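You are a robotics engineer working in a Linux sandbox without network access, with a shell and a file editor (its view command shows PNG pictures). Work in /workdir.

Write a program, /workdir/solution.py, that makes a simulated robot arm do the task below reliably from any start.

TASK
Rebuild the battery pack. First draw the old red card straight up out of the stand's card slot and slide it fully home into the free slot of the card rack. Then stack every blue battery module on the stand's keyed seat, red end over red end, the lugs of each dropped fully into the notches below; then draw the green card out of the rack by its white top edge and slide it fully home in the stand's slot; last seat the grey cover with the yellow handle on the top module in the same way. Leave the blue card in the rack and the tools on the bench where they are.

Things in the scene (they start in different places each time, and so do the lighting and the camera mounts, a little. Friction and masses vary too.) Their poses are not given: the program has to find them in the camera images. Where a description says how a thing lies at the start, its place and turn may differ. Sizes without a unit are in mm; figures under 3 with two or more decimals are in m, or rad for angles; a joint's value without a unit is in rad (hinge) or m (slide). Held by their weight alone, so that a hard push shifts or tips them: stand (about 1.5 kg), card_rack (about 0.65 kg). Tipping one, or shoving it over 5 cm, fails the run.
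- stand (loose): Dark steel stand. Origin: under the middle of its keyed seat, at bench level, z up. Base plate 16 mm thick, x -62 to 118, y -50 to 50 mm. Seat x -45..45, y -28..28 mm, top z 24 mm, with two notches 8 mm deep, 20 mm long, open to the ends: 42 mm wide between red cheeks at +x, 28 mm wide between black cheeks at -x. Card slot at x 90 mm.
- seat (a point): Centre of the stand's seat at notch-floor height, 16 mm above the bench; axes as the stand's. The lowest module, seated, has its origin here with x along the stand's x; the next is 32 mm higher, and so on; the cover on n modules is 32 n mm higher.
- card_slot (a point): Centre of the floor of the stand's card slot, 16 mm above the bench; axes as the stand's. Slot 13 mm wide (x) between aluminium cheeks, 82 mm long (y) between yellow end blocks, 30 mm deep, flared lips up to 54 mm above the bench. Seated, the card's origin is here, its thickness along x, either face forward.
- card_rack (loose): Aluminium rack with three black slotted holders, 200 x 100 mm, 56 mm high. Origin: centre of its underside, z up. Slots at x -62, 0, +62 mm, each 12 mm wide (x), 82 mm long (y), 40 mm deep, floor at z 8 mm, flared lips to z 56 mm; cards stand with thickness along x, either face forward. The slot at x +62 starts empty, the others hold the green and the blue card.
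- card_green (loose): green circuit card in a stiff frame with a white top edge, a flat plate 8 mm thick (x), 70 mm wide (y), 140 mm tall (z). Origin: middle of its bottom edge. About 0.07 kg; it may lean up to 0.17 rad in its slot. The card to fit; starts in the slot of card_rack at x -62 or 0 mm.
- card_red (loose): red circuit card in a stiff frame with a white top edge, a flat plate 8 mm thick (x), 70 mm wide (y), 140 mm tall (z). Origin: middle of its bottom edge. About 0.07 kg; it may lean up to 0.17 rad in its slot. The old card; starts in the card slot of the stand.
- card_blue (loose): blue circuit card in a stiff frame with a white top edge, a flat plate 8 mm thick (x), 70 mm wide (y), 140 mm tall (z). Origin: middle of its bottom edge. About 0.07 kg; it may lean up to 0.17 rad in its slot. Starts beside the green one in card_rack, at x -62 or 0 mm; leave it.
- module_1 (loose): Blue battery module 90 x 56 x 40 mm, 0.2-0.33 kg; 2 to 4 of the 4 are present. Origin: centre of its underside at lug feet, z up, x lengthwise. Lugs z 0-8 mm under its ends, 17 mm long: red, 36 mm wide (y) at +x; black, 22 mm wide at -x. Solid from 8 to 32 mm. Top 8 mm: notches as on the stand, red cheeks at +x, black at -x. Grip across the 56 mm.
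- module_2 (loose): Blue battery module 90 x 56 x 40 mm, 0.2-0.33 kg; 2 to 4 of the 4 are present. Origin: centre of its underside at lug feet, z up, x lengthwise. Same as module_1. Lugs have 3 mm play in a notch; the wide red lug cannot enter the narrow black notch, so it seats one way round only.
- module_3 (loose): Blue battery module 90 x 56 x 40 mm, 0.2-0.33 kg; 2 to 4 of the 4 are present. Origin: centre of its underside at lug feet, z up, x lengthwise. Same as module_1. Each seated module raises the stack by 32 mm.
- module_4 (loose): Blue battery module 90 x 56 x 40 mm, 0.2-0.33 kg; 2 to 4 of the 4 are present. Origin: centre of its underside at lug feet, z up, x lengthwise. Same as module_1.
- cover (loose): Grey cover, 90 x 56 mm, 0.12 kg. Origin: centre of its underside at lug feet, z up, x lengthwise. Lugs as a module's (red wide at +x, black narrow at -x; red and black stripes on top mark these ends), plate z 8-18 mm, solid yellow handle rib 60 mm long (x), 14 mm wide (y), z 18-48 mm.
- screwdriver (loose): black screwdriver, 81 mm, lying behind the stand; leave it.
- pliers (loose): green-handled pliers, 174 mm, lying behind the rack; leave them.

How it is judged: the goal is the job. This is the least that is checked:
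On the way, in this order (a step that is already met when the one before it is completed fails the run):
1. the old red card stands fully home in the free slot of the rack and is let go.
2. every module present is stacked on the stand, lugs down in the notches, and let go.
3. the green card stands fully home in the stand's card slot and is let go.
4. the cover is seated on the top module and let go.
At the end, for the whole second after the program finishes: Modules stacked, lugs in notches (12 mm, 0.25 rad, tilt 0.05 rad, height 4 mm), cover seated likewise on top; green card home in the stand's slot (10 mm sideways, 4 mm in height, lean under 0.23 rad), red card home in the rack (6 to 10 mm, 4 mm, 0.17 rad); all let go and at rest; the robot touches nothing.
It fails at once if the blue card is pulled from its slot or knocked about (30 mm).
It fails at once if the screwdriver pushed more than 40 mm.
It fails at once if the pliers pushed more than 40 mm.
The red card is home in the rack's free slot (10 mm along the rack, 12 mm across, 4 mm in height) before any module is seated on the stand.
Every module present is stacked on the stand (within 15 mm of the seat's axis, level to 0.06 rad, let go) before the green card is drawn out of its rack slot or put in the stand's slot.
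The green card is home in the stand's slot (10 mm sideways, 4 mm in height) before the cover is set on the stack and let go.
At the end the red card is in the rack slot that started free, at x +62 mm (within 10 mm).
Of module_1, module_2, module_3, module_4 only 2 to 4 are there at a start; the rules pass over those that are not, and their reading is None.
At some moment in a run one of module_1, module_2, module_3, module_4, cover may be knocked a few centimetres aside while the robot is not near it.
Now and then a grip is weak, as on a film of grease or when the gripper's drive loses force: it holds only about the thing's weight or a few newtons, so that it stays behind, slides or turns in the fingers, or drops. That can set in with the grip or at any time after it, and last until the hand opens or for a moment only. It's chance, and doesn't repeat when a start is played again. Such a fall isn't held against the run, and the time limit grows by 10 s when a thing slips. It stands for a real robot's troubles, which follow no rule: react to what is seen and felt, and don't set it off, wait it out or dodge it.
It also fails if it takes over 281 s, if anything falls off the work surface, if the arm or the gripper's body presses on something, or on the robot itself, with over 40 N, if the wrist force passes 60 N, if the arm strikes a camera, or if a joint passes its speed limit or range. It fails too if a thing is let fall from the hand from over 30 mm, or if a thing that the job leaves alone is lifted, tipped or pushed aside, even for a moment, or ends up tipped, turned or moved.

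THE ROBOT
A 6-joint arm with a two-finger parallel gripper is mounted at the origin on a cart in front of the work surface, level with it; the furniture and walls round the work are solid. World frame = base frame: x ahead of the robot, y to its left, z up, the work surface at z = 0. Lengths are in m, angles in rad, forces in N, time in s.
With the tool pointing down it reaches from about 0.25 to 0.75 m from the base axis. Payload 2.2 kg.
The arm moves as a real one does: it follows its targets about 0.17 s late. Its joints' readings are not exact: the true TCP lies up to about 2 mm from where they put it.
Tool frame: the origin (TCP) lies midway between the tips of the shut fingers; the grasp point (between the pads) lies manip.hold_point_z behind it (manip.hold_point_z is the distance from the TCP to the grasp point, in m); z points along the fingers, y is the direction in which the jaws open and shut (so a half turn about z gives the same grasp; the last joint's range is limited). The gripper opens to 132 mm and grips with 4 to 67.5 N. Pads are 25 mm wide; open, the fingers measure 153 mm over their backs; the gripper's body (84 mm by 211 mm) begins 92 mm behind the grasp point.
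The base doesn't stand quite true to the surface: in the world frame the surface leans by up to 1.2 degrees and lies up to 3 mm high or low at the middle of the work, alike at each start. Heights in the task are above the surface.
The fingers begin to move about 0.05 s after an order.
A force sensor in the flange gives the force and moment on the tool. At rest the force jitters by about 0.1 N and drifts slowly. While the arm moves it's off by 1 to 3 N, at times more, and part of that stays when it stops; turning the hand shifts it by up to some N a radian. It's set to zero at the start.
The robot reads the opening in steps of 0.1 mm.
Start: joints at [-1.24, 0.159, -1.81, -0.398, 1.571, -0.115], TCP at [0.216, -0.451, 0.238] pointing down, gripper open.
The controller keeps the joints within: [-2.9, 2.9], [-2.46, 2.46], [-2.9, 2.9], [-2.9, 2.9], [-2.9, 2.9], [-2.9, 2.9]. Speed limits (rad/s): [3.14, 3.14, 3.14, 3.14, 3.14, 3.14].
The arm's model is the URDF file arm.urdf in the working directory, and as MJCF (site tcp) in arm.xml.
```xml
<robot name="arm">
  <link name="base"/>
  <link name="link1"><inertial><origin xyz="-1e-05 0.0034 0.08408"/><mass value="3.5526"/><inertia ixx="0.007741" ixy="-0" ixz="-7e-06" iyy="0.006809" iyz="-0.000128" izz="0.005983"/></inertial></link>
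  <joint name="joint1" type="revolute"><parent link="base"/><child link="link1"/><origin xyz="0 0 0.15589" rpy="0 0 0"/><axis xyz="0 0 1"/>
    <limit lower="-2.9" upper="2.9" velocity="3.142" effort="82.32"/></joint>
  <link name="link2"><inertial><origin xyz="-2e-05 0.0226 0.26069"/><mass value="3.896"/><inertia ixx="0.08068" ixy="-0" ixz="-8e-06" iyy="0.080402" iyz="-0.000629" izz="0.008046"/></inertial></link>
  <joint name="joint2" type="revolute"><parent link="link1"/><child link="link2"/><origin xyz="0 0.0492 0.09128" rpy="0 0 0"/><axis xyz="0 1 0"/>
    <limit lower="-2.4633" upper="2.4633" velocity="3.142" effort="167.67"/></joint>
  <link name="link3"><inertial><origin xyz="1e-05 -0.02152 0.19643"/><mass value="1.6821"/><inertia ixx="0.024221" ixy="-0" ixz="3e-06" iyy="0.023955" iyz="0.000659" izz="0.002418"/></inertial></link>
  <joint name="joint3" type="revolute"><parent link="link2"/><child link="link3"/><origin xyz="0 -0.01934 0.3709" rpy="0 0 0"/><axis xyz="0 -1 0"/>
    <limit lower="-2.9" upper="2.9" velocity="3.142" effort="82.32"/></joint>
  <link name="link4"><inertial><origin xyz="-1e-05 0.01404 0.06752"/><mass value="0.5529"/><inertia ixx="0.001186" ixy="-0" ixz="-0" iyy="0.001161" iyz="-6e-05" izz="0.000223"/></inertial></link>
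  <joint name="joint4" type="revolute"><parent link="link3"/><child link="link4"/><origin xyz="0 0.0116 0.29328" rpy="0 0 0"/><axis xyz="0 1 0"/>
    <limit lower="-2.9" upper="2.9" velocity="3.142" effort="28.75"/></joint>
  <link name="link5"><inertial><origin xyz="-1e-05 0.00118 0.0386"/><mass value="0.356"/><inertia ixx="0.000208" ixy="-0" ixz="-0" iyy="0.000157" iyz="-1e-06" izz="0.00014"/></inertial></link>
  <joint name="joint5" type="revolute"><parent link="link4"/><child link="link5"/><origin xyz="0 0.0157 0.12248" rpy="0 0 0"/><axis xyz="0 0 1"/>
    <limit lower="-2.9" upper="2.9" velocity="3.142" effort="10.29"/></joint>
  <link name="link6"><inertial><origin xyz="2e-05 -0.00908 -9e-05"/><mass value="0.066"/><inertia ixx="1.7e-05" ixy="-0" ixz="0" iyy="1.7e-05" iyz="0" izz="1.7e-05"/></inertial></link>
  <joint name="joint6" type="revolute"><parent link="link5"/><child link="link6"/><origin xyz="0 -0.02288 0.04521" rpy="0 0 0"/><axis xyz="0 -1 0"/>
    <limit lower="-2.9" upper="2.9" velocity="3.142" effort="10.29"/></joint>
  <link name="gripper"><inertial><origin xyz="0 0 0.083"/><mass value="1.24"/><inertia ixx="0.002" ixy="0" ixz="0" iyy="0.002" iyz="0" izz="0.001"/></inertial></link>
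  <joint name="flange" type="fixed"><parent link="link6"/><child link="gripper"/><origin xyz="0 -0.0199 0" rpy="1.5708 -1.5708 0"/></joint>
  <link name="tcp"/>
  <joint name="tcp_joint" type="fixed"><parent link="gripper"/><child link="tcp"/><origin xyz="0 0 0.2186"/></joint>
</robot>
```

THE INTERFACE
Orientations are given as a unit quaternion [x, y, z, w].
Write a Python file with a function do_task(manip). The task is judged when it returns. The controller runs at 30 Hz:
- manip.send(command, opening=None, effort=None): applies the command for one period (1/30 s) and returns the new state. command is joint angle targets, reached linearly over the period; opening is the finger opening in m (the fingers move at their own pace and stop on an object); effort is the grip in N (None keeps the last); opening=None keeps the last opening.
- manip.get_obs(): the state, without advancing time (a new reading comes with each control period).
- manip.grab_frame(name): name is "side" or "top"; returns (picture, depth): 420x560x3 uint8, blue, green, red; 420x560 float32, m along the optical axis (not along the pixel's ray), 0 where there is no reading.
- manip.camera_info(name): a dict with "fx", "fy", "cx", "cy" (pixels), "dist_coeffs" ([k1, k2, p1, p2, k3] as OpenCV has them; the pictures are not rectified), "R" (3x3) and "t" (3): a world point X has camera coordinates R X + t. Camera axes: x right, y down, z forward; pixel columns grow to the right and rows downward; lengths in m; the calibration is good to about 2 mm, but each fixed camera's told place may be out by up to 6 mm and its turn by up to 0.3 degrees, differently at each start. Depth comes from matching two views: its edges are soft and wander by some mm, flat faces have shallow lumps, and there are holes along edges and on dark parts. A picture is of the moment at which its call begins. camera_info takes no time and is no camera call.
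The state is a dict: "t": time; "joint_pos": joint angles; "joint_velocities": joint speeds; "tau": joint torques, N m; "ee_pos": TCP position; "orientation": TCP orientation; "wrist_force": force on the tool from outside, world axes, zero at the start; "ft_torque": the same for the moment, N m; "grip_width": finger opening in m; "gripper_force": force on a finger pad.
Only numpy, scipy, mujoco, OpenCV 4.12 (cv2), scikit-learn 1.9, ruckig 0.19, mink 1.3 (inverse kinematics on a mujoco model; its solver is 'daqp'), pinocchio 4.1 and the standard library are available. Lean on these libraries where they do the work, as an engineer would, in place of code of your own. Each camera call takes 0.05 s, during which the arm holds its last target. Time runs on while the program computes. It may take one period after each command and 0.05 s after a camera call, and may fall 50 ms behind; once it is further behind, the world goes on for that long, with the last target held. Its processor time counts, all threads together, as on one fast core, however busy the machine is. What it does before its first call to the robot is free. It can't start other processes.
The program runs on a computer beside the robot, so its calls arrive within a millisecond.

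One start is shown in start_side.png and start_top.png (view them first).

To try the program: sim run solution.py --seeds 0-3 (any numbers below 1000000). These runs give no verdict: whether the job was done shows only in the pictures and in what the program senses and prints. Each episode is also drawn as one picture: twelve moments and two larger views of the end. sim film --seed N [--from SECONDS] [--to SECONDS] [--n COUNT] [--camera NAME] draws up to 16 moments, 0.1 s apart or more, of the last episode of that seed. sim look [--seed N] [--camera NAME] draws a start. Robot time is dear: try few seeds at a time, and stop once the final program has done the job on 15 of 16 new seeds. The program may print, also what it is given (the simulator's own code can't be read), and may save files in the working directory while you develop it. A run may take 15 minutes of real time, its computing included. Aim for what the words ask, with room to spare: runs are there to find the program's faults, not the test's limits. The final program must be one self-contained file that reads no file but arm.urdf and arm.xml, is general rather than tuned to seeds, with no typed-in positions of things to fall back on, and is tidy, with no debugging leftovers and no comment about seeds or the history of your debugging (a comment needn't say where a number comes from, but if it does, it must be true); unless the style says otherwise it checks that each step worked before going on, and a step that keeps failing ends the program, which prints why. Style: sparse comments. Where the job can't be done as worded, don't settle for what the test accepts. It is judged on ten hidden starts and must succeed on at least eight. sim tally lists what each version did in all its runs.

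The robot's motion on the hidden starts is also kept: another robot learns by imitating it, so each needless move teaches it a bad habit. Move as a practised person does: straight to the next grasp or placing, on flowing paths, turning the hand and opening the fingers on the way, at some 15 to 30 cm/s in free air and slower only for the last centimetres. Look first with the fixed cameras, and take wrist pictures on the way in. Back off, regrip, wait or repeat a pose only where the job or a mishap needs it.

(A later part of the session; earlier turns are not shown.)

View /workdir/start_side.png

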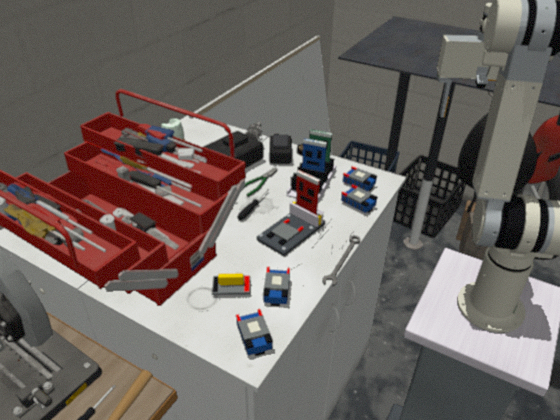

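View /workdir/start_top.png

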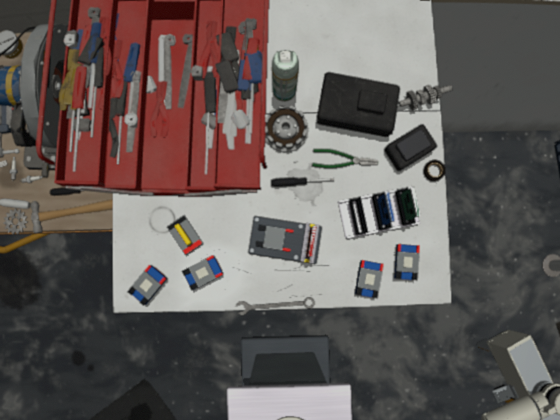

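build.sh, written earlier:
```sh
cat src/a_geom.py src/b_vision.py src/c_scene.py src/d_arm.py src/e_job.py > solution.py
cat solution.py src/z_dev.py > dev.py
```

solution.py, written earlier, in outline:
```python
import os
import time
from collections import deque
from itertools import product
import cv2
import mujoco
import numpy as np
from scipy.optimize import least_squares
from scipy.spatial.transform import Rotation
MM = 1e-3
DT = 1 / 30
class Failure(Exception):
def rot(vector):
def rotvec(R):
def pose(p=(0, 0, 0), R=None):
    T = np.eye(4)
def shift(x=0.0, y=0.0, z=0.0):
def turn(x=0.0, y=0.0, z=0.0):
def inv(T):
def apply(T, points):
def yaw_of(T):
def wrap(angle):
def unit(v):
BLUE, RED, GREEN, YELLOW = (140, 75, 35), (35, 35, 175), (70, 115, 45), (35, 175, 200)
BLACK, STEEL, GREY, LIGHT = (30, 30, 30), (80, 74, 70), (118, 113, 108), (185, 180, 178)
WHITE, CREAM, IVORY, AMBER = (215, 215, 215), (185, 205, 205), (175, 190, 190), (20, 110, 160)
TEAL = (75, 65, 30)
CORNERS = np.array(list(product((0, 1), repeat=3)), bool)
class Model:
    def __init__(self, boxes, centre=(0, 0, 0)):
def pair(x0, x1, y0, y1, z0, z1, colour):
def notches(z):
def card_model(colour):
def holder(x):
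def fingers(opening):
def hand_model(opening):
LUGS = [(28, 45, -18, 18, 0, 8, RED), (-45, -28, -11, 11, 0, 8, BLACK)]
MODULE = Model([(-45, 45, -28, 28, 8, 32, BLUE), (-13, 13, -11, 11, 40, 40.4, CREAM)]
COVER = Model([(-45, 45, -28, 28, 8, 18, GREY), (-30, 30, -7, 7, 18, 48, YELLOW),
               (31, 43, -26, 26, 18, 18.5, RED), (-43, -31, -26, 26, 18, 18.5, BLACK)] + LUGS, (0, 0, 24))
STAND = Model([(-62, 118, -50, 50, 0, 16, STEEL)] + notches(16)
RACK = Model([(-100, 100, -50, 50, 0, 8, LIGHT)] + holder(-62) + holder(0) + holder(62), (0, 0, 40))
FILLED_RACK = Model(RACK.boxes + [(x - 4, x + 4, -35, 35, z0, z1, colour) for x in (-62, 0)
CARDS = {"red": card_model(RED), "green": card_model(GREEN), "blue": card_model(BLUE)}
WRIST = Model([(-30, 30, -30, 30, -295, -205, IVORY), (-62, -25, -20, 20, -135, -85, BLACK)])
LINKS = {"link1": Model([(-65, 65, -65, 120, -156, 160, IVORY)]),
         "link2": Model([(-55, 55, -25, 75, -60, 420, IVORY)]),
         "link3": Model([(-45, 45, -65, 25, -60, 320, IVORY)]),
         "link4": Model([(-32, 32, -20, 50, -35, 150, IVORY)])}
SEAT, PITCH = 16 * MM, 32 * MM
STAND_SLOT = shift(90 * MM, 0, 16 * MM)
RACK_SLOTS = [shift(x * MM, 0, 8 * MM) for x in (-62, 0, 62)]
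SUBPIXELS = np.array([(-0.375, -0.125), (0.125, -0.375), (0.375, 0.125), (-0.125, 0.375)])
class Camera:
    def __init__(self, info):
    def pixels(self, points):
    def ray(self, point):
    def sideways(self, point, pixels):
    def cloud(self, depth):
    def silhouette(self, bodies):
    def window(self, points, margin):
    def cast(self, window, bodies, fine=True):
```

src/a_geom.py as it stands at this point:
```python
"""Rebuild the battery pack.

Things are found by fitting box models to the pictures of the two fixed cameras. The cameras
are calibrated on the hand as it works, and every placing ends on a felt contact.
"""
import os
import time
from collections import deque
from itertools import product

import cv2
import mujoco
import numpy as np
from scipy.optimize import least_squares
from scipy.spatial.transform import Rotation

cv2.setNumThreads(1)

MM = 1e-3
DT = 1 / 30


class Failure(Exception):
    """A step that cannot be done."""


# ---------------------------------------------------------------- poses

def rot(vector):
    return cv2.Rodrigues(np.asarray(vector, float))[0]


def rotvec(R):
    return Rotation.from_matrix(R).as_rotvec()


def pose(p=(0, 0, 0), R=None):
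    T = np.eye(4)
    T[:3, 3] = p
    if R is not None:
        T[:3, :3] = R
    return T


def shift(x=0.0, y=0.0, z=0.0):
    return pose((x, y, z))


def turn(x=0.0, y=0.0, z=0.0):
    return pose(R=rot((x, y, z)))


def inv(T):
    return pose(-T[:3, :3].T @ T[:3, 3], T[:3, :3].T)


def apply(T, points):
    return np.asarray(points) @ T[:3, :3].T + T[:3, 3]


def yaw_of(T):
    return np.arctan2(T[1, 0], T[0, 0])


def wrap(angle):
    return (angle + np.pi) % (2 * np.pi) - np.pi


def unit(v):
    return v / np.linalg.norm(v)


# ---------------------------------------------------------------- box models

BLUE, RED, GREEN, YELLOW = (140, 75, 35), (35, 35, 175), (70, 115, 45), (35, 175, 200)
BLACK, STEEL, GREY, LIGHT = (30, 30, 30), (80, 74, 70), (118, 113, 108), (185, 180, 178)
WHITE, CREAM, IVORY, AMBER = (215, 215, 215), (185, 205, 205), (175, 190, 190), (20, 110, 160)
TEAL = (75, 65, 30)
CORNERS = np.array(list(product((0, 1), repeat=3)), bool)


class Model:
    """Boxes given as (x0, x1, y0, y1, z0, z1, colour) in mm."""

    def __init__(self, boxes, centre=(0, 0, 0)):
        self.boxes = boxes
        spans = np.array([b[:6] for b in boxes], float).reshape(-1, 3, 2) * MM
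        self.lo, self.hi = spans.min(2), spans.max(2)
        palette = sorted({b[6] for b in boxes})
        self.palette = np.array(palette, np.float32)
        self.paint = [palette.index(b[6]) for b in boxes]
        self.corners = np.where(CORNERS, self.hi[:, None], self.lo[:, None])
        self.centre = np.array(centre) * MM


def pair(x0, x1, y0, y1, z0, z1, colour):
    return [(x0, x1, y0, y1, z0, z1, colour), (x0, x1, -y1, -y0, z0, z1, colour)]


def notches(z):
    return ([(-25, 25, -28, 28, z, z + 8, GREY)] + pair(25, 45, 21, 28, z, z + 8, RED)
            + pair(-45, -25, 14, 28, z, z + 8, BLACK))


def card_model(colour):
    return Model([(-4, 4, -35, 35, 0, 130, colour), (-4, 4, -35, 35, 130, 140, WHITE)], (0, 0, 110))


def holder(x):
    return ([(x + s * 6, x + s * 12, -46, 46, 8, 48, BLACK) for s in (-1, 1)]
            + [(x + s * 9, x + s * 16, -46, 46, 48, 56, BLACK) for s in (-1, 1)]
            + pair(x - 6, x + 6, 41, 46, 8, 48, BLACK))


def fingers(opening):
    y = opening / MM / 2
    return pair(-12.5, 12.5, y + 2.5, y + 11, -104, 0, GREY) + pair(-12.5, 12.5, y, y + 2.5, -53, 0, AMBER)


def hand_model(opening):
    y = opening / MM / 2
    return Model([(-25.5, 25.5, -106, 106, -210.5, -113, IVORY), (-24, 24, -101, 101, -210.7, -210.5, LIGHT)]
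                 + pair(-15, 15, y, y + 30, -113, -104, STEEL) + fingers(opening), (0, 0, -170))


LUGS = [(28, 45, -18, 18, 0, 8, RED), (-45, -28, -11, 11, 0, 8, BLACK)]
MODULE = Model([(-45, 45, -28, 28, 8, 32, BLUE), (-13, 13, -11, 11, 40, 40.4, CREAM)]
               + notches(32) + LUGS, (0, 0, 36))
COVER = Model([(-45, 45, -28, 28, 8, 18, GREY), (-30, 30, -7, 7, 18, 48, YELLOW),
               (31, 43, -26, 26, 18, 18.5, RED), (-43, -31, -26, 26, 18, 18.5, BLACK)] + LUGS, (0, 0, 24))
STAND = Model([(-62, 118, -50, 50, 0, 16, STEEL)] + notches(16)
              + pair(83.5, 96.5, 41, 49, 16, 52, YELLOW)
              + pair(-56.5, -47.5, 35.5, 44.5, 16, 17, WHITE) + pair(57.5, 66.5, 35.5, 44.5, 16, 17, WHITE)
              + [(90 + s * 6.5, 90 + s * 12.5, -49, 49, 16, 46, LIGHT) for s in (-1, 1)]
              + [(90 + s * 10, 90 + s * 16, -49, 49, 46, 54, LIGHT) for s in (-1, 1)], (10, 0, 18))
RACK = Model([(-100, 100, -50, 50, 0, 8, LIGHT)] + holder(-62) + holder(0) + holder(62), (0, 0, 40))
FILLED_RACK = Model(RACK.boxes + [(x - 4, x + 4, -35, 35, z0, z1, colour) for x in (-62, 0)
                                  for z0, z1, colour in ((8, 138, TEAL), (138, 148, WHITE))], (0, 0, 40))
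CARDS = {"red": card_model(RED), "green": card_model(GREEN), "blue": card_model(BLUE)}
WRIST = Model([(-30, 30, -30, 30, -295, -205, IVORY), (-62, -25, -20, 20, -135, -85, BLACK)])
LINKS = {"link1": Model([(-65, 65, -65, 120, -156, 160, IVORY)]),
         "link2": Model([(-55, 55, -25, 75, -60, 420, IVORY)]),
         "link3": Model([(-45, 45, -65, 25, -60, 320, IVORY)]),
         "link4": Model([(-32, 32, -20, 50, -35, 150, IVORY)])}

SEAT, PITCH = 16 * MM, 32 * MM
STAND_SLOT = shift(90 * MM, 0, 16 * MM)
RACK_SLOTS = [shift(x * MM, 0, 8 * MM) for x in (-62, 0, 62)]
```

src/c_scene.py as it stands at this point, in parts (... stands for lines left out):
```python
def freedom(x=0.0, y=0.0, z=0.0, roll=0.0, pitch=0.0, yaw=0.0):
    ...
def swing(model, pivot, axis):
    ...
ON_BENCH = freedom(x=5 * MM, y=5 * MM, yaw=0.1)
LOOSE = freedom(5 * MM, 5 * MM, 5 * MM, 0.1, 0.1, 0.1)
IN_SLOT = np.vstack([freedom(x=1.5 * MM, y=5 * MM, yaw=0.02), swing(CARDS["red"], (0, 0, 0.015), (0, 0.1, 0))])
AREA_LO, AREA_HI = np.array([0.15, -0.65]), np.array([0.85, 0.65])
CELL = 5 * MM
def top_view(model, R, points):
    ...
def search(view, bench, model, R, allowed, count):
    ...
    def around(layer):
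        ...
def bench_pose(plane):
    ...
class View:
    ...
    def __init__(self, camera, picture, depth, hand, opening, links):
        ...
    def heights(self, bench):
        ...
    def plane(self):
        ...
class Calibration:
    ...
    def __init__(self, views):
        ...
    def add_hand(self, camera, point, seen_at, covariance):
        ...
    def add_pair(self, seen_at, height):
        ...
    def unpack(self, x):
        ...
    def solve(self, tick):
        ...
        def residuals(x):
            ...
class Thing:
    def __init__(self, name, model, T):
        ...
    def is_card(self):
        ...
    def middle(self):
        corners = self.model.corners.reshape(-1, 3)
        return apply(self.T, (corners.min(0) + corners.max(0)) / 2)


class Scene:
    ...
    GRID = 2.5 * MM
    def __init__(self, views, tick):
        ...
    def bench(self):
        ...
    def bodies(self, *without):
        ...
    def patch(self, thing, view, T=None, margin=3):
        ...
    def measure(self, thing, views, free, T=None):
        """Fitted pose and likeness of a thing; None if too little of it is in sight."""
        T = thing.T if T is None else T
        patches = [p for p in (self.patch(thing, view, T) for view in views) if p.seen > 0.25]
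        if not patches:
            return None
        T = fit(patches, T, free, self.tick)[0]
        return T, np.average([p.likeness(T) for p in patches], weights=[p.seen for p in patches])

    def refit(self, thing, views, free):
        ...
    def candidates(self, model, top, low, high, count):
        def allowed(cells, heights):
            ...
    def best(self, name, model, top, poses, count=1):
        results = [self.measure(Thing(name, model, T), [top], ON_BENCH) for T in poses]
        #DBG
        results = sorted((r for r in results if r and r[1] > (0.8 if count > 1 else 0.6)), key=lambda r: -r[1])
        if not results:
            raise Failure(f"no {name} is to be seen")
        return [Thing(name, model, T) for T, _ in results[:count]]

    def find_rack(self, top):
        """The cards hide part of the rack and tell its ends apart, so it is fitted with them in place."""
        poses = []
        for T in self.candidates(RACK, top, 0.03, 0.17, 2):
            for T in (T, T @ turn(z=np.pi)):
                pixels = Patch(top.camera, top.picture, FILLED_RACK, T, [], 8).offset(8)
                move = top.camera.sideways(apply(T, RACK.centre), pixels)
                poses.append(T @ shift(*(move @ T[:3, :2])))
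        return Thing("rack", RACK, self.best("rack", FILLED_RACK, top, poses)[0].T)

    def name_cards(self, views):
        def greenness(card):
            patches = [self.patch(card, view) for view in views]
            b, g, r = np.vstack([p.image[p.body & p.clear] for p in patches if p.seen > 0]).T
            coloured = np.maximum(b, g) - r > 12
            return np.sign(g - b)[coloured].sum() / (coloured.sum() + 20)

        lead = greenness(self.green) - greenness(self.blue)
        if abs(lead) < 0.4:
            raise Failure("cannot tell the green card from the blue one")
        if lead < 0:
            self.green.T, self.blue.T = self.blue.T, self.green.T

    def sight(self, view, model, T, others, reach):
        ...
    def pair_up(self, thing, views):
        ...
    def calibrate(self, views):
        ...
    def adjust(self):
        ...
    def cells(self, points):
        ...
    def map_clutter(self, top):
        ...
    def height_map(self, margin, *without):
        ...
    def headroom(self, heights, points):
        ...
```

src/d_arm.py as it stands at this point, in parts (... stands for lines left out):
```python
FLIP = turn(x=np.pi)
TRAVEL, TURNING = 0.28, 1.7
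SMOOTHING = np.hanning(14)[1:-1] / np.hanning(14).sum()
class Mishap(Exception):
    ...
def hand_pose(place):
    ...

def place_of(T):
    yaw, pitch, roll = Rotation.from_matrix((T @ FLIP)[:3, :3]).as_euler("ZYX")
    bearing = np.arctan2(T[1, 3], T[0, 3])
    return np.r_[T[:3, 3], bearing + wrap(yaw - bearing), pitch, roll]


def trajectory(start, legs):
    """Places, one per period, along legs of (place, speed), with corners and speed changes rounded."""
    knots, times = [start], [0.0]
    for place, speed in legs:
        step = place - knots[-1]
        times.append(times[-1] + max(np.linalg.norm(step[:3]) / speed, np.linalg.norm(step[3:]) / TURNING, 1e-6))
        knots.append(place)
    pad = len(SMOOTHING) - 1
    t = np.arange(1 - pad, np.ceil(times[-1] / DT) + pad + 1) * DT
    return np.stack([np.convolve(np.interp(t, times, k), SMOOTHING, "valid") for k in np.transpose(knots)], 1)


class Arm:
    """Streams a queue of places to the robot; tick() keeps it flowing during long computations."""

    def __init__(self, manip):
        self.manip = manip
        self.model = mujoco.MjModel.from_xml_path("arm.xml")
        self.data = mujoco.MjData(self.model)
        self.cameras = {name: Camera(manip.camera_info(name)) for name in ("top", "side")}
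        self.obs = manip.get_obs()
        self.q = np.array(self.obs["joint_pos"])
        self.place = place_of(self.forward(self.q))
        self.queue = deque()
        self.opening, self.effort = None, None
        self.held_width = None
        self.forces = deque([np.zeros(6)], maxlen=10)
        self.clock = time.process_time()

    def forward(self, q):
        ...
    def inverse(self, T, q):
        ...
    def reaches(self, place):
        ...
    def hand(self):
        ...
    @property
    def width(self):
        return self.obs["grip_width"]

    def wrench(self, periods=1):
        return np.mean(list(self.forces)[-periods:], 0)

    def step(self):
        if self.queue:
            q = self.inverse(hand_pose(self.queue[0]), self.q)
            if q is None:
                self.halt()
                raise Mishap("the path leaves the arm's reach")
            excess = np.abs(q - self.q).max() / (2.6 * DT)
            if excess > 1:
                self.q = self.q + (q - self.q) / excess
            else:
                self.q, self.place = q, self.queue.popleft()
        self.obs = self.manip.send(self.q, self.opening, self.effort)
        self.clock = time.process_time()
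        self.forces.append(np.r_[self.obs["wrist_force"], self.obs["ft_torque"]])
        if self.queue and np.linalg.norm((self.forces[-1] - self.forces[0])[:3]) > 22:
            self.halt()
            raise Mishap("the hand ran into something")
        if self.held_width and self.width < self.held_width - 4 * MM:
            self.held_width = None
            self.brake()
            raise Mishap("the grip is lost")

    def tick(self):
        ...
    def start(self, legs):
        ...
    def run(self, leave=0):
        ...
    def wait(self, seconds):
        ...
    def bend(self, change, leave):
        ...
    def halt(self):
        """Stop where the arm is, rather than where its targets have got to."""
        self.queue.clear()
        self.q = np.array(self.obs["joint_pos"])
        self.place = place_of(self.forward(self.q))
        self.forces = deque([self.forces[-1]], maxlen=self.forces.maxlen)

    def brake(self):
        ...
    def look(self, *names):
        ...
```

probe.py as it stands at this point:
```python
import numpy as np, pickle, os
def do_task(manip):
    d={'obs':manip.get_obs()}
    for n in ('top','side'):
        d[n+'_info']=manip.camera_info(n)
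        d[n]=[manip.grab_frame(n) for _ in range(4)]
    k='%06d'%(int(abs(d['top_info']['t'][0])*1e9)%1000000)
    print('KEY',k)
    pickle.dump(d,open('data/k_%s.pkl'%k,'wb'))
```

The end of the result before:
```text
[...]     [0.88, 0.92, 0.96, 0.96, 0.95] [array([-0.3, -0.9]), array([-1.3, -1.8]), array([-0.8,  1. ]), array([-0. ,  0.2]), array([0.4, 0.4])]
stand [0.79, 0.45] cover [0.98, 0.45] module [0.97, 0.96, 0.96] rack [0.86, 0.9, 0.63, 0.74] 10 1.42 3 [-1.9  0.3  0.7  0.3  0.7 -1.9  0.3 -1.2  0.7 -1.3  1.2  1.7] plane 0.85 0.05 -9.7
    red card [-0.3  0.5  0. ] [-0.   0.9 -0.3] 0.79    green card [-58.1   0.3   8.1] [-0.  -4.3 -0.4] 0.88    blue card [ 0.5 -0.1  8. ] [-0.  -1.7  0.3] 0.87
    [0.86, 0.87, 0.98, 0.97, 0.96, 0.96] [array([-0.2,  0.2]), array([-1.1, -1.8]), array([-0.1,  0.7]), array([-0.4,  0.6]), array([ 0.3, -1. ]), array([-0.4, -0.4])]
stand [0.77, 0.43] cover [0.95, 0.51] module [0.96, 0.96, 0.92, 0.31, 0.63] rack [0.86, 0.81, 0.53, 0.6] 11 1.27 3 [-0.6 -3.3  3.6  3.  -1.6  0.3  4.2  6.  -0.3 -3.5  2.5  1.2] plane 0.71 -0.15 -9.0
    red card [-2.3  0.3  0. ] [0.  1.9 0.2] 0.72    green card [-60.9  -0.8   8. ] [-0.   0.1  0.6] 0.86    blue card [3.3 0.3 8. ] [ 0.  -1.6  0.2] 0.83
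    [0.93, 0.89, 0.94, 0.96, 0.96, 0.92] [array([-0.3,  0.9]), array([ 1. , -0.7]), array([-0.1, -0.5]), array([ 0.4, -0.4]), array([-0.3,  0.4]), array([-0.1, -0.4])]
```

```bash
cd /workdir; sh build.sh; cat solution.py - > probe3.py <<'E'

def do_task(manip):
    import pickle
    np.set_printoptions(precision=1,suppress=True,linewidth=170)
    arm=Arm(manip); shots=[]
    def shot():
        shots.append({'obs':manip.get_obs(),'top':manip.grab_frame('top'),'side':manip.grab_frame('side')})
    shot(); arm.opening,arm.effort=0,30
    first=True
    for x,y,yaw in((.41,.16,0),(.53,.19,-1.57),(.55,.33,0.1)):
        P=lambda z:np.array([x,y,z,yaw,0,0])
        up=arm.place.copy();up[2]=.24 if first else .07
        if not first and x==.53: yaw=-.3
        arm.start([(up,.25),(P(up[2]),.28),(P(.022),.2),(P(-.02),.02)]);first=False
        while arm.hand[2,3]>.02: arm.step()
        tare=arm.wrench(4);L=[]
        while arm.queue:
            arm.step();f=arm.wrench()-tare;L.append((arm.place[2]*1e3,arm.hand[2,3]*1e3,*f[:3],*(arm.hand[:2,3]-(x,y))*1e3))
            if f[2]>5:break
        arm.halt()
        for i in range(10):
            arm.step();f=arm.wrench()-tare;L.append((arm.place[2]*1e3,arm.hand[2,3]*1e3,*f[:3],*(arm.hand[:2,3]-(x,y))*1e3))
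        print(np.array(L)[-32 if y==.16 else -14:]);shot()
        arm.start([(P(.07),.2)]);arm.opening=.07;arm.run();arm.wait(.3);shot();arm.opening=0
    pickle.dump(dict(shots=shots,top_info=manip.camera_info('top'),side_info=manip.camera_info('side')),open('data/hand3.pkl','wb'))
E
sim run probe3.py --seeds 3; python - <<'E'
from solution import *
import pickle
d=pickle.load(open('data/hand3.pkl','rb'));cam=Camera(d['side_info']);ims=[]
for s in d['shots'][1:]:
    o=s['obs'];T=pose(o['ee_pos'],Rotation.from_quat(o['orientation']).as_matrix());M=hand_model(o['grip_width'])
    c=cam.pixels(apply(T,(0,0,-.1))).astype(int);im=cv2.resize(s['side'][0][c[1]-75:c[1]+75,c[0]-65:c[0]+65],None,fx=5,fy=5,interpolation=cv2.INTER_CUBIC)
    for u in cam.pixels(apply(T,np.vstack([M.corners[0],M.corners[-1],[[0,0,0]]]))): cv2.circle(im,tuple(((u-c+(65.5,75.5))*5).astype(int)),2,(0,0,255),-1)
    ims.append(im)
cv2.imwrite('a.png',np.vstack([np.hstack(ims[:3]),np.hstack(ims[3:])]))
E
```

View /workdir/a.png

```text
seed 3: stopped at 5.57 s: the program stopped with an error, or used up its computing time (5.57 s)
  peaks (forces smoothed over 0.04 s; joint_speed as a share of its limit): {'wrist_N': 43.56, 'joint_speed': 0.27}
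  printed:
    Traceback (most recent call last):
      File "/workdir/probe3.py", line 879, in do_task
        arm.start([(P(.07),.2)]);arm.opening=.07;arm.run();arm.wait(.3);shot();arm.opening=0
                                                 ~~~~~~~^^
      File "/workdir/probe3.py", line 822, in run
        self.step()
        ~~~~~~~~~^^
      File "/workdir/probe3.py", line 807, in step
        raise Mishap("the hand ran into something")
    program.Mishap: the hand ran into something
    [[  8.8  12.9  -0.9  -0.4  -0.5   0.6   0.1]
     [  8.1  12.1  -0.4  -0.4   0.1   0.5   0.1]
     [  7.4  11.3  -0.4  -0.2   0.3   0.4   0.1]
     [  6.8  10.5  -0.6  -0.3   0.2   0.3   0.1]
     [  6.1   9.7  -0.5   0.1   0.2   0.3   0.1]
     [  5.4   9.   -0.6  -0.1   0.2   0.2   0.1]
     [  4.8   8.3  -0.8  -0.2   0.    0.2   0.1]
     [  4.1   7.6  -0.4   0.2   0.2   0.1   0.1]
     [  3.4   6.9  -0.   -0.3   0.4   0.1   0.1]
     [  2.8   6.2  -0.4   0.5  -0.    0.1   0.1]
     [  2.1   5.5  -0.1   0.4  -0.1   0.1   0.1]
     [  1.4   4.8  -0.3   0.5   0.4   0.1   0.1]
     [  0.8   4.1  -0.4   0.4  -0.1   0.    0.1]
     [  0.1   3.4  -0.6   0.4  -0.2   0.    0.1]
     [ -0.6   2.7  -0.4   0.4  -0.4   0.    0.1]
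     [ -1.2   2.1  -0.4   0.9  -0.1   0.    0.1]
     [ -1.9   1.4  -0.4   0.8   0.1   0.    0.1]
     [ -2.6   0.7  -0.7   0.4  -0.1   0.    0.1]
     [ -3.2   0.   -0.2   0.2  -0.4   0.    0.1]
     [ -3.9  -0.6  -0.5   0.3  -0.4  -0.    0.1]
     [ -4.6  -1.3  -0.6   0.1  -0.9  -0.    0.1]
     [ -5.2  -1.9  -7.3  -1.5  15.9   0.    0.1]
     [ -1.9  -2.  -25.9  -7.5  45.6   0.1   0.1]
     [ -1.9  -2.  -23.3  -6.6  43.7   0.1   0.1]
     [ -1.9  -2.  -17.3  -5.   34.2   0.1   0.1]
     [ -1.9  -2.  -17.4  -4.7  33.8   0.1   0.1]
     [ -1.9  -2.  -17.3  -4.9  33.9   0.1   0.1]
     [ -1.9  -2.  -17.3  -4.6  34.    0.1   0.1]
     [ -1.9  -2.  -17.2  -4.8  33.9   0.1   0.1]
     [ -1.9  -2.  -17.6  -4.8  34.    0.1   0.1]
     [ -1.9  -2.  -17.1  -4.6  34.1   0.1   0.1]
     [ -1.9  -2.  -17.3  -4.6  34.2   0.1   0.1]]
seed 3 drawn, picture: /workdir/pics/film_16_3.png
1 run
Traceback (most recent call last):
  File "<stdin>", line 3, in <module>
FileNotFoundError: [Errno 2] No such file or directory: 'data/hand3.pkl'
```

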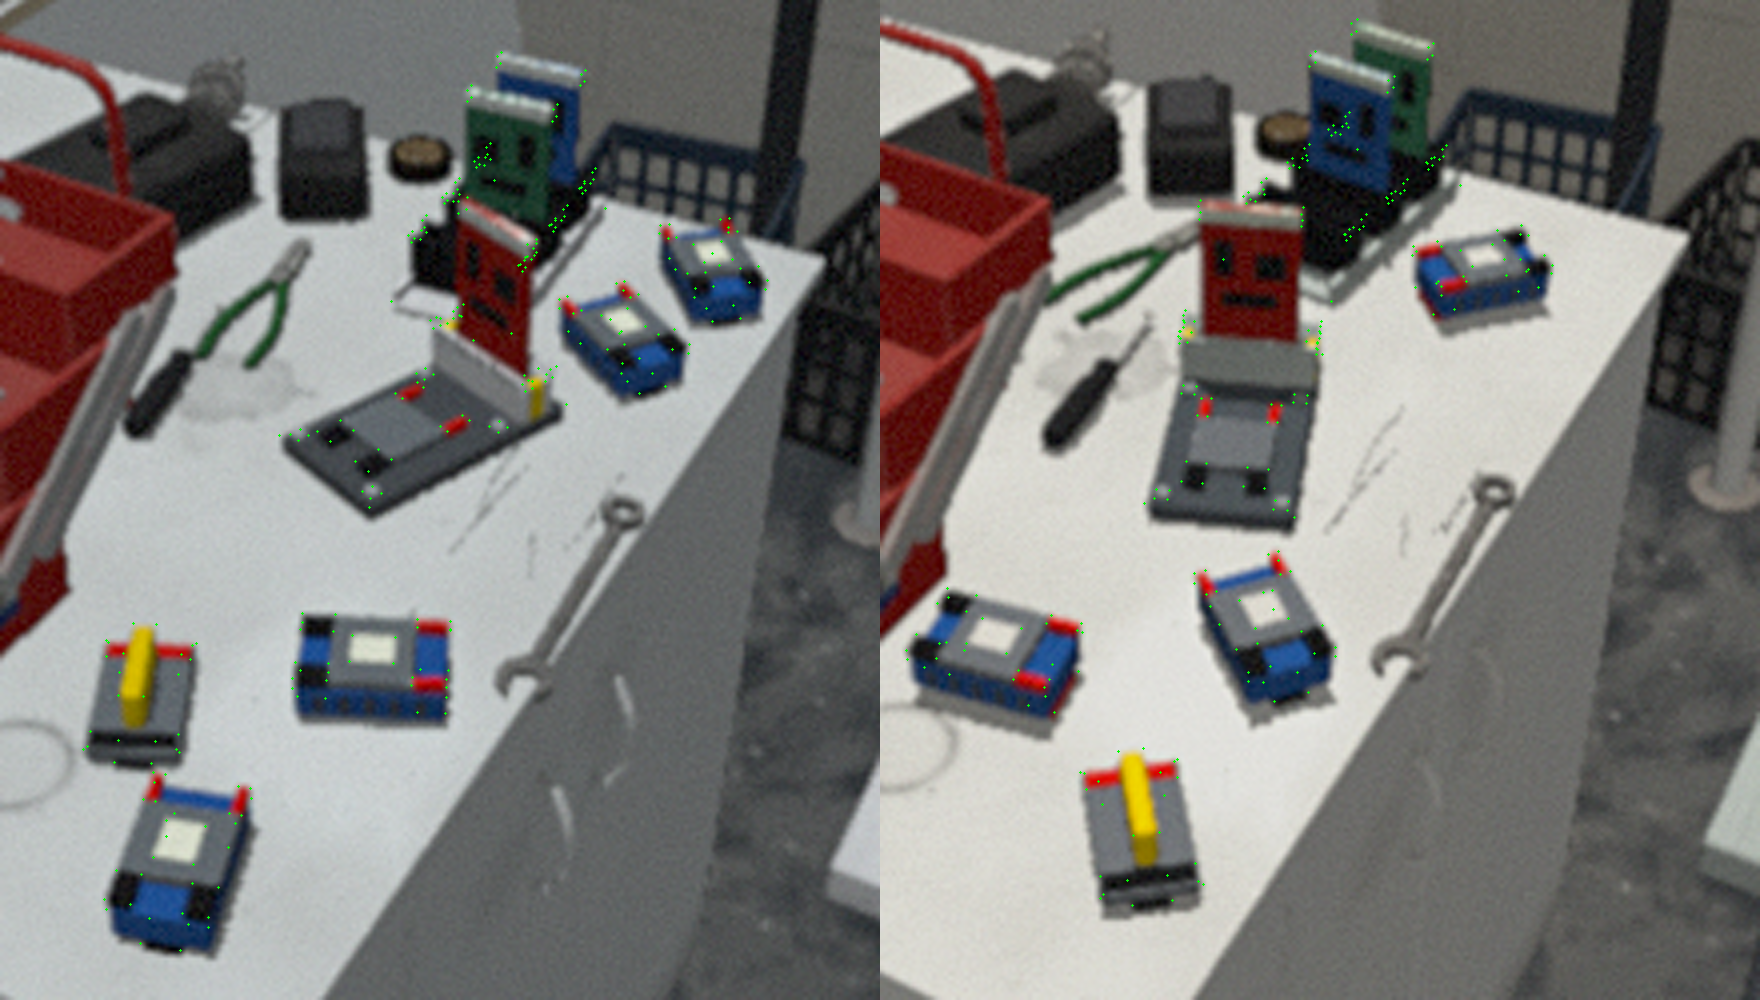

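```bash
cd /workdir; python - <<'E'
s=open('src/a_geom.py').read()
s=s.replace("-210.5, -113, IVORY), (-24, 24, -101, 101, -210.7, -210.5, LIGHT)]","-203.5, -106.5, IVORY), (-24, 24, -101, 101, -203.7, -203.5, LIGHT)]").replace("y + 30, -113, -104, STEEL","y + 30, -106.5, -102, STEEL").replace("(0, 0, -170))","(0, 0, -165))").replace("y + 11, -104, 0","y + 11, -102, 0").replace("-53, 0, AMBER","-46, 0, AMBER")
s=s.replace('''        self.centre = np.array(centre) * MM
''','''        self.centre = np.array(centre) * MM
        self.bounds = np.array([self.lo.min(0), self.hi.max(0)])

    def skin(self, spacing=12 * MM):
        """Points spread over the faces of the boxes."""
        points = []
        for lo, hi in zip(self.lo, self.hi):
            axes = [np.linspace(a, b, int(np.ceil((b - a) / spacing)) + 1) for a, b in zip(lo, hi)]
            grid = np.stack(np.meshgrid(*axes), -1).reshape(-1, 3)
            points.append(grid[((grid == lo) | (grid == hi)).any(1)])
        return np.vstack(points)
''')
open('src/a_geom.py','w').write(s)

s=open('src/c_scene.py').read()
s=s.replace("weights=[p.seen for p in patches])","weights=[(p.body & p.clear).sum() for p in patches])")
s=s.replace('''        corners = self.model.corners.reshape(-1, 3)
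        return apply(self.T, (corners.min(0) + corners.max(0)) / 2)''','''        return apply(self.T, self.model.bounds.mean(0))''')
a=s.index("    def find_rack");b=s.index("    def name_cards")
s=s[:a]+'''    def find_rack(self, top):
        """The cards hide part of the rack and tell its ends apart, so it is fitted with them in place."""
        def height_over(slot):
            points = apply(slot, [(0, y * MM, z * MM) for y in (-20, 0, 20) for z in (90, 110, 130)])
            u, v = np.rint(top.camera.pixels(points)).astype(int).T
            return np.median(top.heights(self.bench)[v.clip(0, 419), u.clip(0, 559)])

        poses = []
        for T in self.candidates(RACK, top, 0.03, 0.17, 3):
            if height_over(T @ RACK_SLOTS[0]) < height_over(T @ RACK_SLOTS[2]):
                T = T @ turn(z=np.pi)
            pixels = Patch(top.camera, top.picture, FILLED_RACK, T, [], 8).offset(8)
            poses.append(T @ shift(*(top.camera.sideways(apply(T, RACK.centre), pixels) @ T[:3, :2])))
        return Thing("rack", RACK, self.best("rack", FILLED_RACK, top, poses)[0].T)

'''+s[b:]
open('src/c_scene.py','w').write(s)

s=open('src/d_arm.py').read()
a=s.index("def trajectory");b=s.index("class Arm")
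s=s[:a]+'''def sample(start, legs):
    """Places, one per period, along straight legs of (place, speed)."""
    knots, times = [start], [0.0]
    for place, speed in legs:
        step = place - knots[-1]
        times.append(times[-1] + max(np.linalg.norm(step[:3]) / speed, np.linalg.norm(step[3:]) / TURNING, 1e-6))
        knots.append(place)
    t = np.arange(1, np.ceil(times[-1] / DT) + 1) * DT
    return np.stack([np.interp(t, times, k) for k in np.transpose(knots)], 1)


'''+s[b:]
s=s.replace('''    """Streams a queue of places to the robot; tick() keeps it flowing during long computations."""''','''    """Streams a queue of places to the robot through a filter that rounds corners and speed changes.

    Long computations call tick(), which keeps the stream flowing.
    """''')
s=s.replace('''        self.q = np.array(self.obs["joint_pos"])
        self.place = place_of(self.forward(self.q))
        self.queue = deque()
''','''        self.queue = deque()
        self.halt()
''',1).replace('''        self.forces = deque([np.zeros(6)], maxlen=10)
''','')
a=s.index("    def step(self)");b=s.index("    def look(")
s=s[:a]+'''    @property
    def place(self):
        """The place last taken from the queue, where a new path starts."""
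        return self.recent[-1]

    @property
    def moving(self):
        return bool(self.queue) or np.ptp(self.recent, axis=0).max() > 0

    def step(self):
        self.recent.append(self.queue.popleft() if self.queue else self.place)
        q = self.inverse(hand_pose(SMOOTHING @ np.array(self.recent)), self.q)
        if q is None:
            self.halt()
            raise Mishap("the path leaves the arm's reach")
        while True:
            excess = np.abs(q - self.q).max() / (2.6 * DT)
            self.q = self.q + (q - self.q) / max(excess, 1)
            self.obs = self.manip.send(self.q, self.opening, self.effort)
            if excess <= 1:
                break
        self.clock = time.process_time()
        self.forces.append(np.r_[self.obs["wrist_force"], self.obs["ft_torque"]])
        if self.held_width and self.width < self.held_width - 4 * MM:
            self.held_width = None
            self.queue.clear()
            raise Mishap("the grip is lost")
        if self.guarded and np.linalg.norm((self.forces[-1] - self.forces[0])[:3]) > 16:
            self.recoil()
            raise Mishap("the hand ran into something")

    def tick(self):
        if self.moving and time.process_time() - self.clock > 0.02:
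            self.step()

    def start(self, legs):
        self.queue = deque(sample(self.place, legs))

    def run(self, leave=None):
        """Move until only so many places are left in the queue, or else to the end."""
        while self.moving if leave is None else len(self.queue) > leave:
            self.step()

    def wait(self, seconds):
        for _ in range(round(seconds / DT)):
            self.step()

    def bend(self, change, periods=6):
        """Blend a small change of goal into the queue."""
        places = list(self.queue) or [self.place]
        places += places[-1:] * (periods - len(places))
        self.queue = deque(place + change * min(1, (i + 1) / periods) for i, place in enumerate(places))

    def halt(self, offset=(0, 0, 0)):
        """Stop where the arm is, rather than where its targets have got to."""
        self.queue.clear()
        self.q = np.array(self.obs["joint_pos"])
        self.recent = deque([place_of(pose(offset) @ self.forward(self.q))] * len(SMOOTHING), len(SMOOTHING))
        self.forces = deque([np.r_[self.obs["wrist_force"], self.obs["ft_torque"]]], 8)

    def recoil(self):
        """Stop and give way to the force just met."""
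        self.halt(3 * MM * unit((self.forces[-1] - self.forces[0])[:3]))
        self.guarded = False
        self.wait(0.4)
        self.guarded = True

'''+s[b:]
s=s.replace("        self.held_width = None\n        self.clock","        self.held_width, self.guarded = None, True\n        self.clock")
open('src/d_arm.py','w').write(s)
E
cat > src/e_job.py <<'E'


# ---------------------------------------------------------------- grasps and paths

GRIP_FORCE = 22
CLEARANCE = 25 * MM
BODY_SKIN = np.vstack([Model(hand_model(0).boxes[:1]).skin(), WRIST.skin(15 * MM)])
SKINS = {model: Model([b for b in model.boxes if b[5] - b[4] > 1]).skin()
         for model in (MODULE, COVER, *CARDS.values())}


def hand_skin(opening):
    return np.vstack([BODY_SKIN, Model(fingers(opening)).skin(8 * MM)])


def up(place, height):
    return place + (0, 0, height, 0, 0, 0)


def tilt(T):
    return np.arccos(np.clip(T[2, 2], -1, 1))


class Grasp:
    """The hand's pose in a thing's frame: jaws along an axis, the TCP at a point, swung about the jaws."""

    def __init__(self, axis, width, point, angle, flipped, cost):
        about = turn(z=np.pi / 2) if axis == "x" else np.eye(4)
        self.T = pose(np.array(point) * MM) @ about @ turn(y=angle) @ turn(z=np.pi * flipped) @ FLIP
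        self.width, self.cost = width * MM, cost


def grasps(thing):
    if thing.model is MODULE:
        holds = [("y", 56, (0, 0, 12), 0), ("y", 56, (0, 0, 22), 1), ("x", 90, (0, 0, 16), 4)]
    elif thing.model is COVER:
        holds = [("y", 14, (0, 0, 22), 0)]
    else:
        holds = [("x", 8, (0, 0, 117), 0)]
    return [Grasp(axis, width, point, angle, flipped, cost + 6 * abs(angle))
            for axis, width, point, cost in holds for angle in np.radians([0, -15, 15, -30, 30]) for flipped in (0, 1)]


def upper_hull(z):
    """Indices of the corners of a string drawn taut over evenly spaced heights."""
    hull = [0]
    while hull[-1] < len(z) - 1:
        i = hull[-1]
        slopes = (z[i + 1:] - z[i]) / np.arange(1, len(z) - i)
        hull.append(len(z) - 1 - int(np.argmax(slopes[::-1])))
    return hull


# ---------------------------------------------------------------- the job

class Job:
    def __init__(self, manip):
        self.arm = Arm(manip)
        self.scene = Scene(self.arm.look("top", "side"), self.arm.tick)
        self.held, self.in_hand = None, None
        self.unchecked = []
        self.pictures = []

    # What is done and what comes next

    def seated(self, thing, seat):
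        T = inv(seat) @ thing.T
        return (np.abs(T[:3, 3]) < (6 * MM, 6 * MM, 3.5 * MM)).all() and tilt(T) < 0.06 and abs(yaw_of(T)) < 0.15

    def home(self, card, slot):
        T = inv(slot) @ card.T
        return (np.abs(T[:3, 3]) < (7 * MM, 10 * MM, 3.5 * MM)).all() and tilt(T) < 0.22

    def stack(self):
        """The seated modules from the bottom up, and the seat on top of them."""
        stand = self.scene.stand.T
        modules, seat = [], stand @ shift(z=SEAT)
        while top := next((m for m in self.scene.modules if m is not self.held and self.seated(m, seat)), None):
            modules.append(top)
            T = inv(stand) @ top.T
            seat = stand @ shift(*T[:2, 3], SEAT + PITCH * len(modules)) @ turn(z=yaw_of(T))
        return modules, seat

    def goal(self, thing):
        scene = self.scene
        if thing is scene.red:
            return scene.rack.T @ RACK_SLOTS[2]
        return scene.stand.T @ STAND_SLOT if thing is scene.green else self.stack()[1]

    def due(self):
        """The things of which one is to be moved next."""
        scene = self.scene
        if not self.home(scene.red, self.goal(scene.red)):
            return [scene.red]
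        stacked, seat = self.stack()
        if loose := [m for m in scene.modules if m not in stacked]:
            return sorted(loose, key=lambda m: np.linalg.norm(m.middle[:2] - self.arm.place[:2]))
        if not self.home(scene.green, self.goal(scene.green)):
            return [scene.green]
        return [] if self.seated(scene.cover, seat) else [scene.cover]

    # Planning

    def choose(self, thing):
        """The easiest grasp that is free both where the thing is and where it goes."""
        scene, arm = self.scene, self.arm
        heights = scene.height_map(3 * MM, thing)
        options = []
        for grasp in grasps(thing):
            for way in [np.eye(4), turn(z=np.pi)][:1 + thing.is_card]:
                pick, put = (place_of(T @ grasp.T) for T in (thing.T, self.goal(thing) @ way))
                cost = grasp.cost + 0.3 * (abs(pick[3] - arm.place[3]) + 1.3 * abs(put[3] - pick[3]) + 0.3 * abs(put[3]))
                options.append((cost, grasp, way, pick, put))
        for _, grasp, way, pick, put in sorted(options, key=lambda option: option[0]):
            self.arm.tick()
            if not (arm.reaches(pick) and arm.reaches(put)):
                continue
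            if scene.headroom(heights, apply(hand_pose(put), hand_skin(grasp.width + 12 * MM))) < 1 * MM:
                continue
            for gap in (24 * MM, 16 * MM, 10 * MM):
                if scene.headroom(heights, apply(hand_pose(pick), hand_skin(grasp.width + gap))) > 1 * MM:
                    return grasp, way, grasp.width + gap
        return None

    def route(self, goal, skin, lift, hover, *without):
        """Legs to above the goal: up by at least lift, then taut over all that is in the way."""
        heights = self.scene.height_map(10 * MM, *without)
        places = np.linspace(self.arm.place, goal, 25)
        points = np.array([apply(hand_pose(place), skin) for place in places])
        places[:, 2] += CLEARANCE - self.scene.headroom(heights, points)
        places[0, 2] = max(places[0, 2], self.arm.place[2] + lift)
        places[-1, 2] = max(places[-1, 2], goal[2] + hover)
        return [(places[i], TRAVEL) for i in upper_hull(places[:, 2])]

    # Looking

    def take_stock(self, views, things):
        """Update the poses of the things; true if any was not where it was thought to be."""
        scene, changed = self.scene, False
        for thing in things:
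            before = thing.T
            found = scene.measure(thing, views, IN_SLOT if thing.is_card else ON_BENCH)
            if found is None:
                continue
            note("stock", thing.name, (inv(before) @ found[0])[:3, 3] * 1e3, rotvec((inv(before) @ found[0])[:3, :3]) * 100, round(found[1], 2))
            if found[1] < (0.55 if thing.is_card else 0.8):
                raise Mishap(f"the {thing.name} is not where it was")
            thing.T = found[0]
            if thing in self.unchecked:
                self.unchecked.remove(thing)
        return changed

    def calibrate(self):
        if self.pictures:
            views, self.pictures = self.pictures, []
            self.scene.calibrate(views)
            x = self.scene.calibration.x
            note("cal", x[:12] * 1e3, np.degrees(x[12:14]) * 10, x[12:] @ (.45, 0, 1) * 1e3)

    # Moving things

    def fetch(self, thing, grasp, opening):
        arm, scene = self.arm, self.scene

        def target():
            return place_of(thing.T @ grasp.T)

        goal = target()
        legs = self.route(goal, hand_skin(max(opening, arm.width)), 0, 0.04)
        descent = [(goal, 0.13)]
        arm.start(legs + descent)
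        self.calibrate()
        arm.run(leave=len(sample(legs[0][0], legs[1:] + descent)) - 4)
        arm.opening = opening
        arm.run(leave=len(sample(legs[-1][0], descent)) + 8)
        self.take_stock(arm.look("top", "side"), [thing] + self.unchecked)
        arm.bend(target() - goal, 4)
        arm.run()

    def grip(self, thing, grasp):
        arm = self.arm
        arm.opening, arm.effort, arm.guarded = 0.0, GRIP_FORCE, False
        widths = deque([arm.width], 3)
        for _ in range(45):
            arm.step()
            widths.append(arm.width)
            if np.ptp(widths) < 0.3 * MM and arm.width < grasp.width + 4 * MM:
                break
        note("grip", thing.name, arm.width * 1e3, arm.obs["gripper_force"], arm.wrench()[:3] - arm.forces[0][:3])
        if abs(arm.width - grasp.width) > 3 * MM:
            raise Mishap(f"the fingers closed to {arm.width / MM:.0f} mm on the {thing.name}")
        self.pictures = arm.look("top", "side")
        self.held, arm.held_width = thing, arm.width
        arm.forces.clear()
        arm.guarded = True

    def hold_pose(self, thing, grasp, hand):
        """The thing's pose in the hand: the jaws centre and square it, the rest is as it lay."""
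        T = inv(hand) @ thing.T @ grasp.T
        pitch = np.arctan2(T[0, 2], T[2, 2])
        note("hold", T[:3, 3] * 1e3, rotvec(T[:3, :3]) * 100)
        return shift(T[0, 3], 0, T[2, 3]) @ turn(y=pitch) @ inv(grasp.T)

    def carry(self, thing, grasp, way):
        arm, scene = self.arm, self.scene
        gripped_at = arm.hand

        def target():
            return place_of(self.goal(thing) @ way @ inv(self.in_hand))

        self.in_hand = self.hold_pose(thing, grasp, gripped_at)
        goal = target()
        skin = np.vstack([hand_skin(arm.width), apply(self.in_hand, SKINS[thing.model])])
        legs = self.route(goal, skin, 0.04, 0.04, thing)
        legs.insert(0, (up(arm.place, 0.03 if thing.is_card else 0.005), 0.15))
        descent = self.descent(thing, goal)
        arm.start(legs + descent)
        self.calibrate()
        self.in_hand = self.hold_pose(thing, grasp, gripped_at)
        arm.bend(target() - goal, 10)
        goal = target()
        arm.run(leave=len(sample(legs[-1][0], descent)) - 3)
        view, = arm.look("side")
        thing.T = view.hand @ self.in_hand
        free = np.array([np.r_[self.in_hand[0, :3] * 2 * MM, 0, 0, 0], np.r_[self.in_hand[2, :3] * 8 * MM, 0, 0, 0],
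                         swing(thing.model, inv(self.in_hand)[:3, 3], self.in_hand[1, :3] * 0.1)])
        found = scene.measure(thing, [view], free)
        if found:
            d = inv(thing.T) @ found[0]
            note("inhand", d[:3, 3] * 1e3, rotvec(d[:3, :3]) * 100, round(found[1], 2))
        high, wrench = self.touch(goal)
        note("touch", high * 1e3, wrench[:3], (arm.hand[:3, 3] - goal[:3]) * 1e3)
        if high > 3.5 * MM:
            raise Mishap("early contact")

    def descent(self, thing, goal):
        if thing.is_card:
            mouth = 48 * MM if thing is self.scene.red else 38 * MM
            legs = [(mouth + 3 * MM, 0.15), (mouth - 10 * MM, 0.04), (7 * MM, 0.08)]
        else:
            legs = [(14 * MM, 0.15)]
        slant = self.goal(thing)[:3, 2]
        return [(goal + np.r_[slant * h, 0, 0, 0], speed) for h, speed in legs + [(2 * MM, 0.022), (-2.5 * MM, 0.012)]]

    def touch(self, goal):
        """Run on until the held thing meets something; gives its height over the goal and the wrench."""
        arm = self.arm
        tare = np.median(arm.forces, 0)
        arm.guarded = False
        while arm.moving:
            arm.step()
            if arm.wrench()[2] - tare[2] > 4:
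                break
        high, wrench = arm.hand[2, 3] - goal[2], arm.wrench() - tare
        arm.halt((0, 0, 0.7 * MM))
        return high, wrench

    def release(self, thing):
        arm = self.arm
        thing.T = arm.hand @ self.in_hand
        width, arm.held_width, self.held = arm.width, None, None
        arm.opening = width + 12 * MM
        arm.wait(0.1)
        self.pictures = arm.look("top", "side")
        for _ in range(20):
            if arm.width > width + 6 * MM:
                break
            arm.step()
        arm.forces.clear()
        arm.guarded = True
        self.unchecked.append(thing)

    def run(self):
        while due := self.due():
            thing, plan = next(((t, plan) for t in due if (plan := self.choose(t))), (due[0], None))
            if plan is None:
                raise Failure(f"there is no room to grasp the {thing.name}")
            grasp, way, opening = plan
            note("plan", thing.name, grasp.cost, opening * 1e3, place_of(thing.T @ grasp.T) * 1e3)
            self.fetch(thing, grasp, opening)
            self.grip(thing, grasp)
            self.carry(thing, grasp, way)
            self.release(thing)
        self.arm.start([(up(self.arm.place, 0.08), 0.2)])
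        self.arm.run()
        self.take_stock(self.arm.look("top", "side"), list(self.unchecked))


def do_task(manip):
    try:
        Job(manip).run()
    except (Failure, Mishap) as reason:
        print("Stopped:", reason)
E
cat > src/z_dev.py <<'E'


import pickle as _pk
class _Rec:
    def __init__(s,m): s.m=m; s.log=[]; s.frames=[]; s.hold_point_z=m.hold_point_z; s.o=m.get_obs(); s.notes=[]
    def camera_info(s,n): return s.m.camera_info(n)
    def get_obs(s): return s.m.get_obs()
    def send(s,q,op=None,ef=None):
        s.o=s.m.send(q,op,ef); s.log.append((q.copy(),op,ef,s.o)); return s.o
    def grab_frame(s,n):
        f=s.m.grab_frame(n); s.frames.append((n,s.o,f)); return f
_R=None
def note(*a):
    with np.printoptions(precision=1,suppress=True,linewidth=200):
        _R.notes.append('%.2f '%_R.o['t']+' '.join(('%.2f'%x if isinstance(x,float) else str(x)) for x in a))
_do=do_task
def do_task(manip):
    global _R
    _R=_Rec(manip)
    try: _do(_R)
    finally:
        k='%06d'%(int(abs(manip.camera_info('top')['t'][0])*1e9)%1000000); print('KEY',k)
        _pk.dump(dict(log=_R.log,frames=_R.frames,notes=_R.notes,top_info=manip.camera_info('top'),side_info=manip.camera_info('side')),open('data/k_%s.pkl'%k,'wb'))
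E
cat > go.sh <<'E'
# usage: go.sh seeds [program] [v]
sh build.sh; sim run ${2:-dev.py} --seeds $1 > o.txt; python - "$3" <<'P'
import re,os,pickle,sys
t=open('o.txt').read()
for blk in re.split(r'(?m)^(?=seed \d+:)',t):
    print('\n'.join(l for l in blk.splitlines() if 'KEY' not in l and 'printed:' not in l))
    m=re.match(r'seed (\d+):.*?KEY (\d+)',blk,re.S)
    if m:
        os.rename(f'data/k_{m[2]}.pkl',f'data/r{m[1]}.pkl')
        if sys.argv[1]: print('\n'.join(n for n in pickle.load(open(f'data/r{m[1]}.pkl','rb'))['notes'] if re.search(sys.argv[1],n)))
P
E
sh go.sh 0-1 dev.py .
```

```text

seed 0: ran (7.02 s, 1.11 s of it while the program computed)
  peaks (forces smoothed over 0.04 s; joint_speed as a share of its limit): {'wrist_N': 22.31, 'joint_speed': 0.36}
    Stopped: early contact
0.12 plan red card 0.00 32.00 [ 500.3 -126.3  117.6 -386.7  -10.5   -0.3]
2.69 stock red card [0.1 0.2 0. ] [ 0.  -0.1 -0.1] 0.87
3.91 grip red card 7.88 21.95 [-0.6  0.   4.8]
4.03 hold [-1.4 -0.1  1.9] [-0.  -0.5 -0. ]
4.14 cal [-0.7  1.4 10.5 -2.1 -1.5 -1.9 -0.9  1.6  1.1 -0.7 -0.5  3.7] [6.8 0.2] -15.56
4.14 hold [-1.3 -0.1  1.5] [-0.  -0.5  0. ]
5.01 inhand [-0.   2.6 -2.7] [ 1. -0.  0.] 0.88
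5.72 touch 40.16 [-0.8 -4.6 12.6] [ 1.3 -0.1 40.2]
seed 1: ran (7.53 s, 1.25 s of it while the program computed)
  peaks (forces smoothed over 0.04 s; joint_speed as a share of its limit): {'wrist_N': 14.49, 'joint_speed': 0.19}
    Stopped: early contact
seed 0 drawn, picture: /workdir/pics/film_18_0.png
seed 1 drawn, picture: /workdir/pics/film_18_1.png
2 run
0.12 plan red card 0.00 32.00 [566.1 -79.3 122.6 352.2 -12.9  -9.5]
3.18 stock red card [ 0.1 -0.1  0. ] [ 0.  -0.1  0.3] 0.85
4.32 grip red card 8.00 21.76 [ 0.2 -2.6  1.9]
4.43 hold [-0.6 -1.2  1.5] [ 0.3 -0.3 -0.1]
4.55 cal [ 2.1 -3.9  9.9 -0.1  3.1  1.4  0.1  5.9  1.8 -4.7 -2.1  1.3] [ 7.5 -0.6] -16.41
4.55 hold [-1.6  2.6  5.9] [-0.2 -0.4  0.2]
5.52 inhand [-0.   0.5 -0.6] [-0.5  0.  -0. ] 0.89
6.23 touch 39.92 [-2.1 -2.4 13.3] [ 0.5 -0.1 39.9]
```

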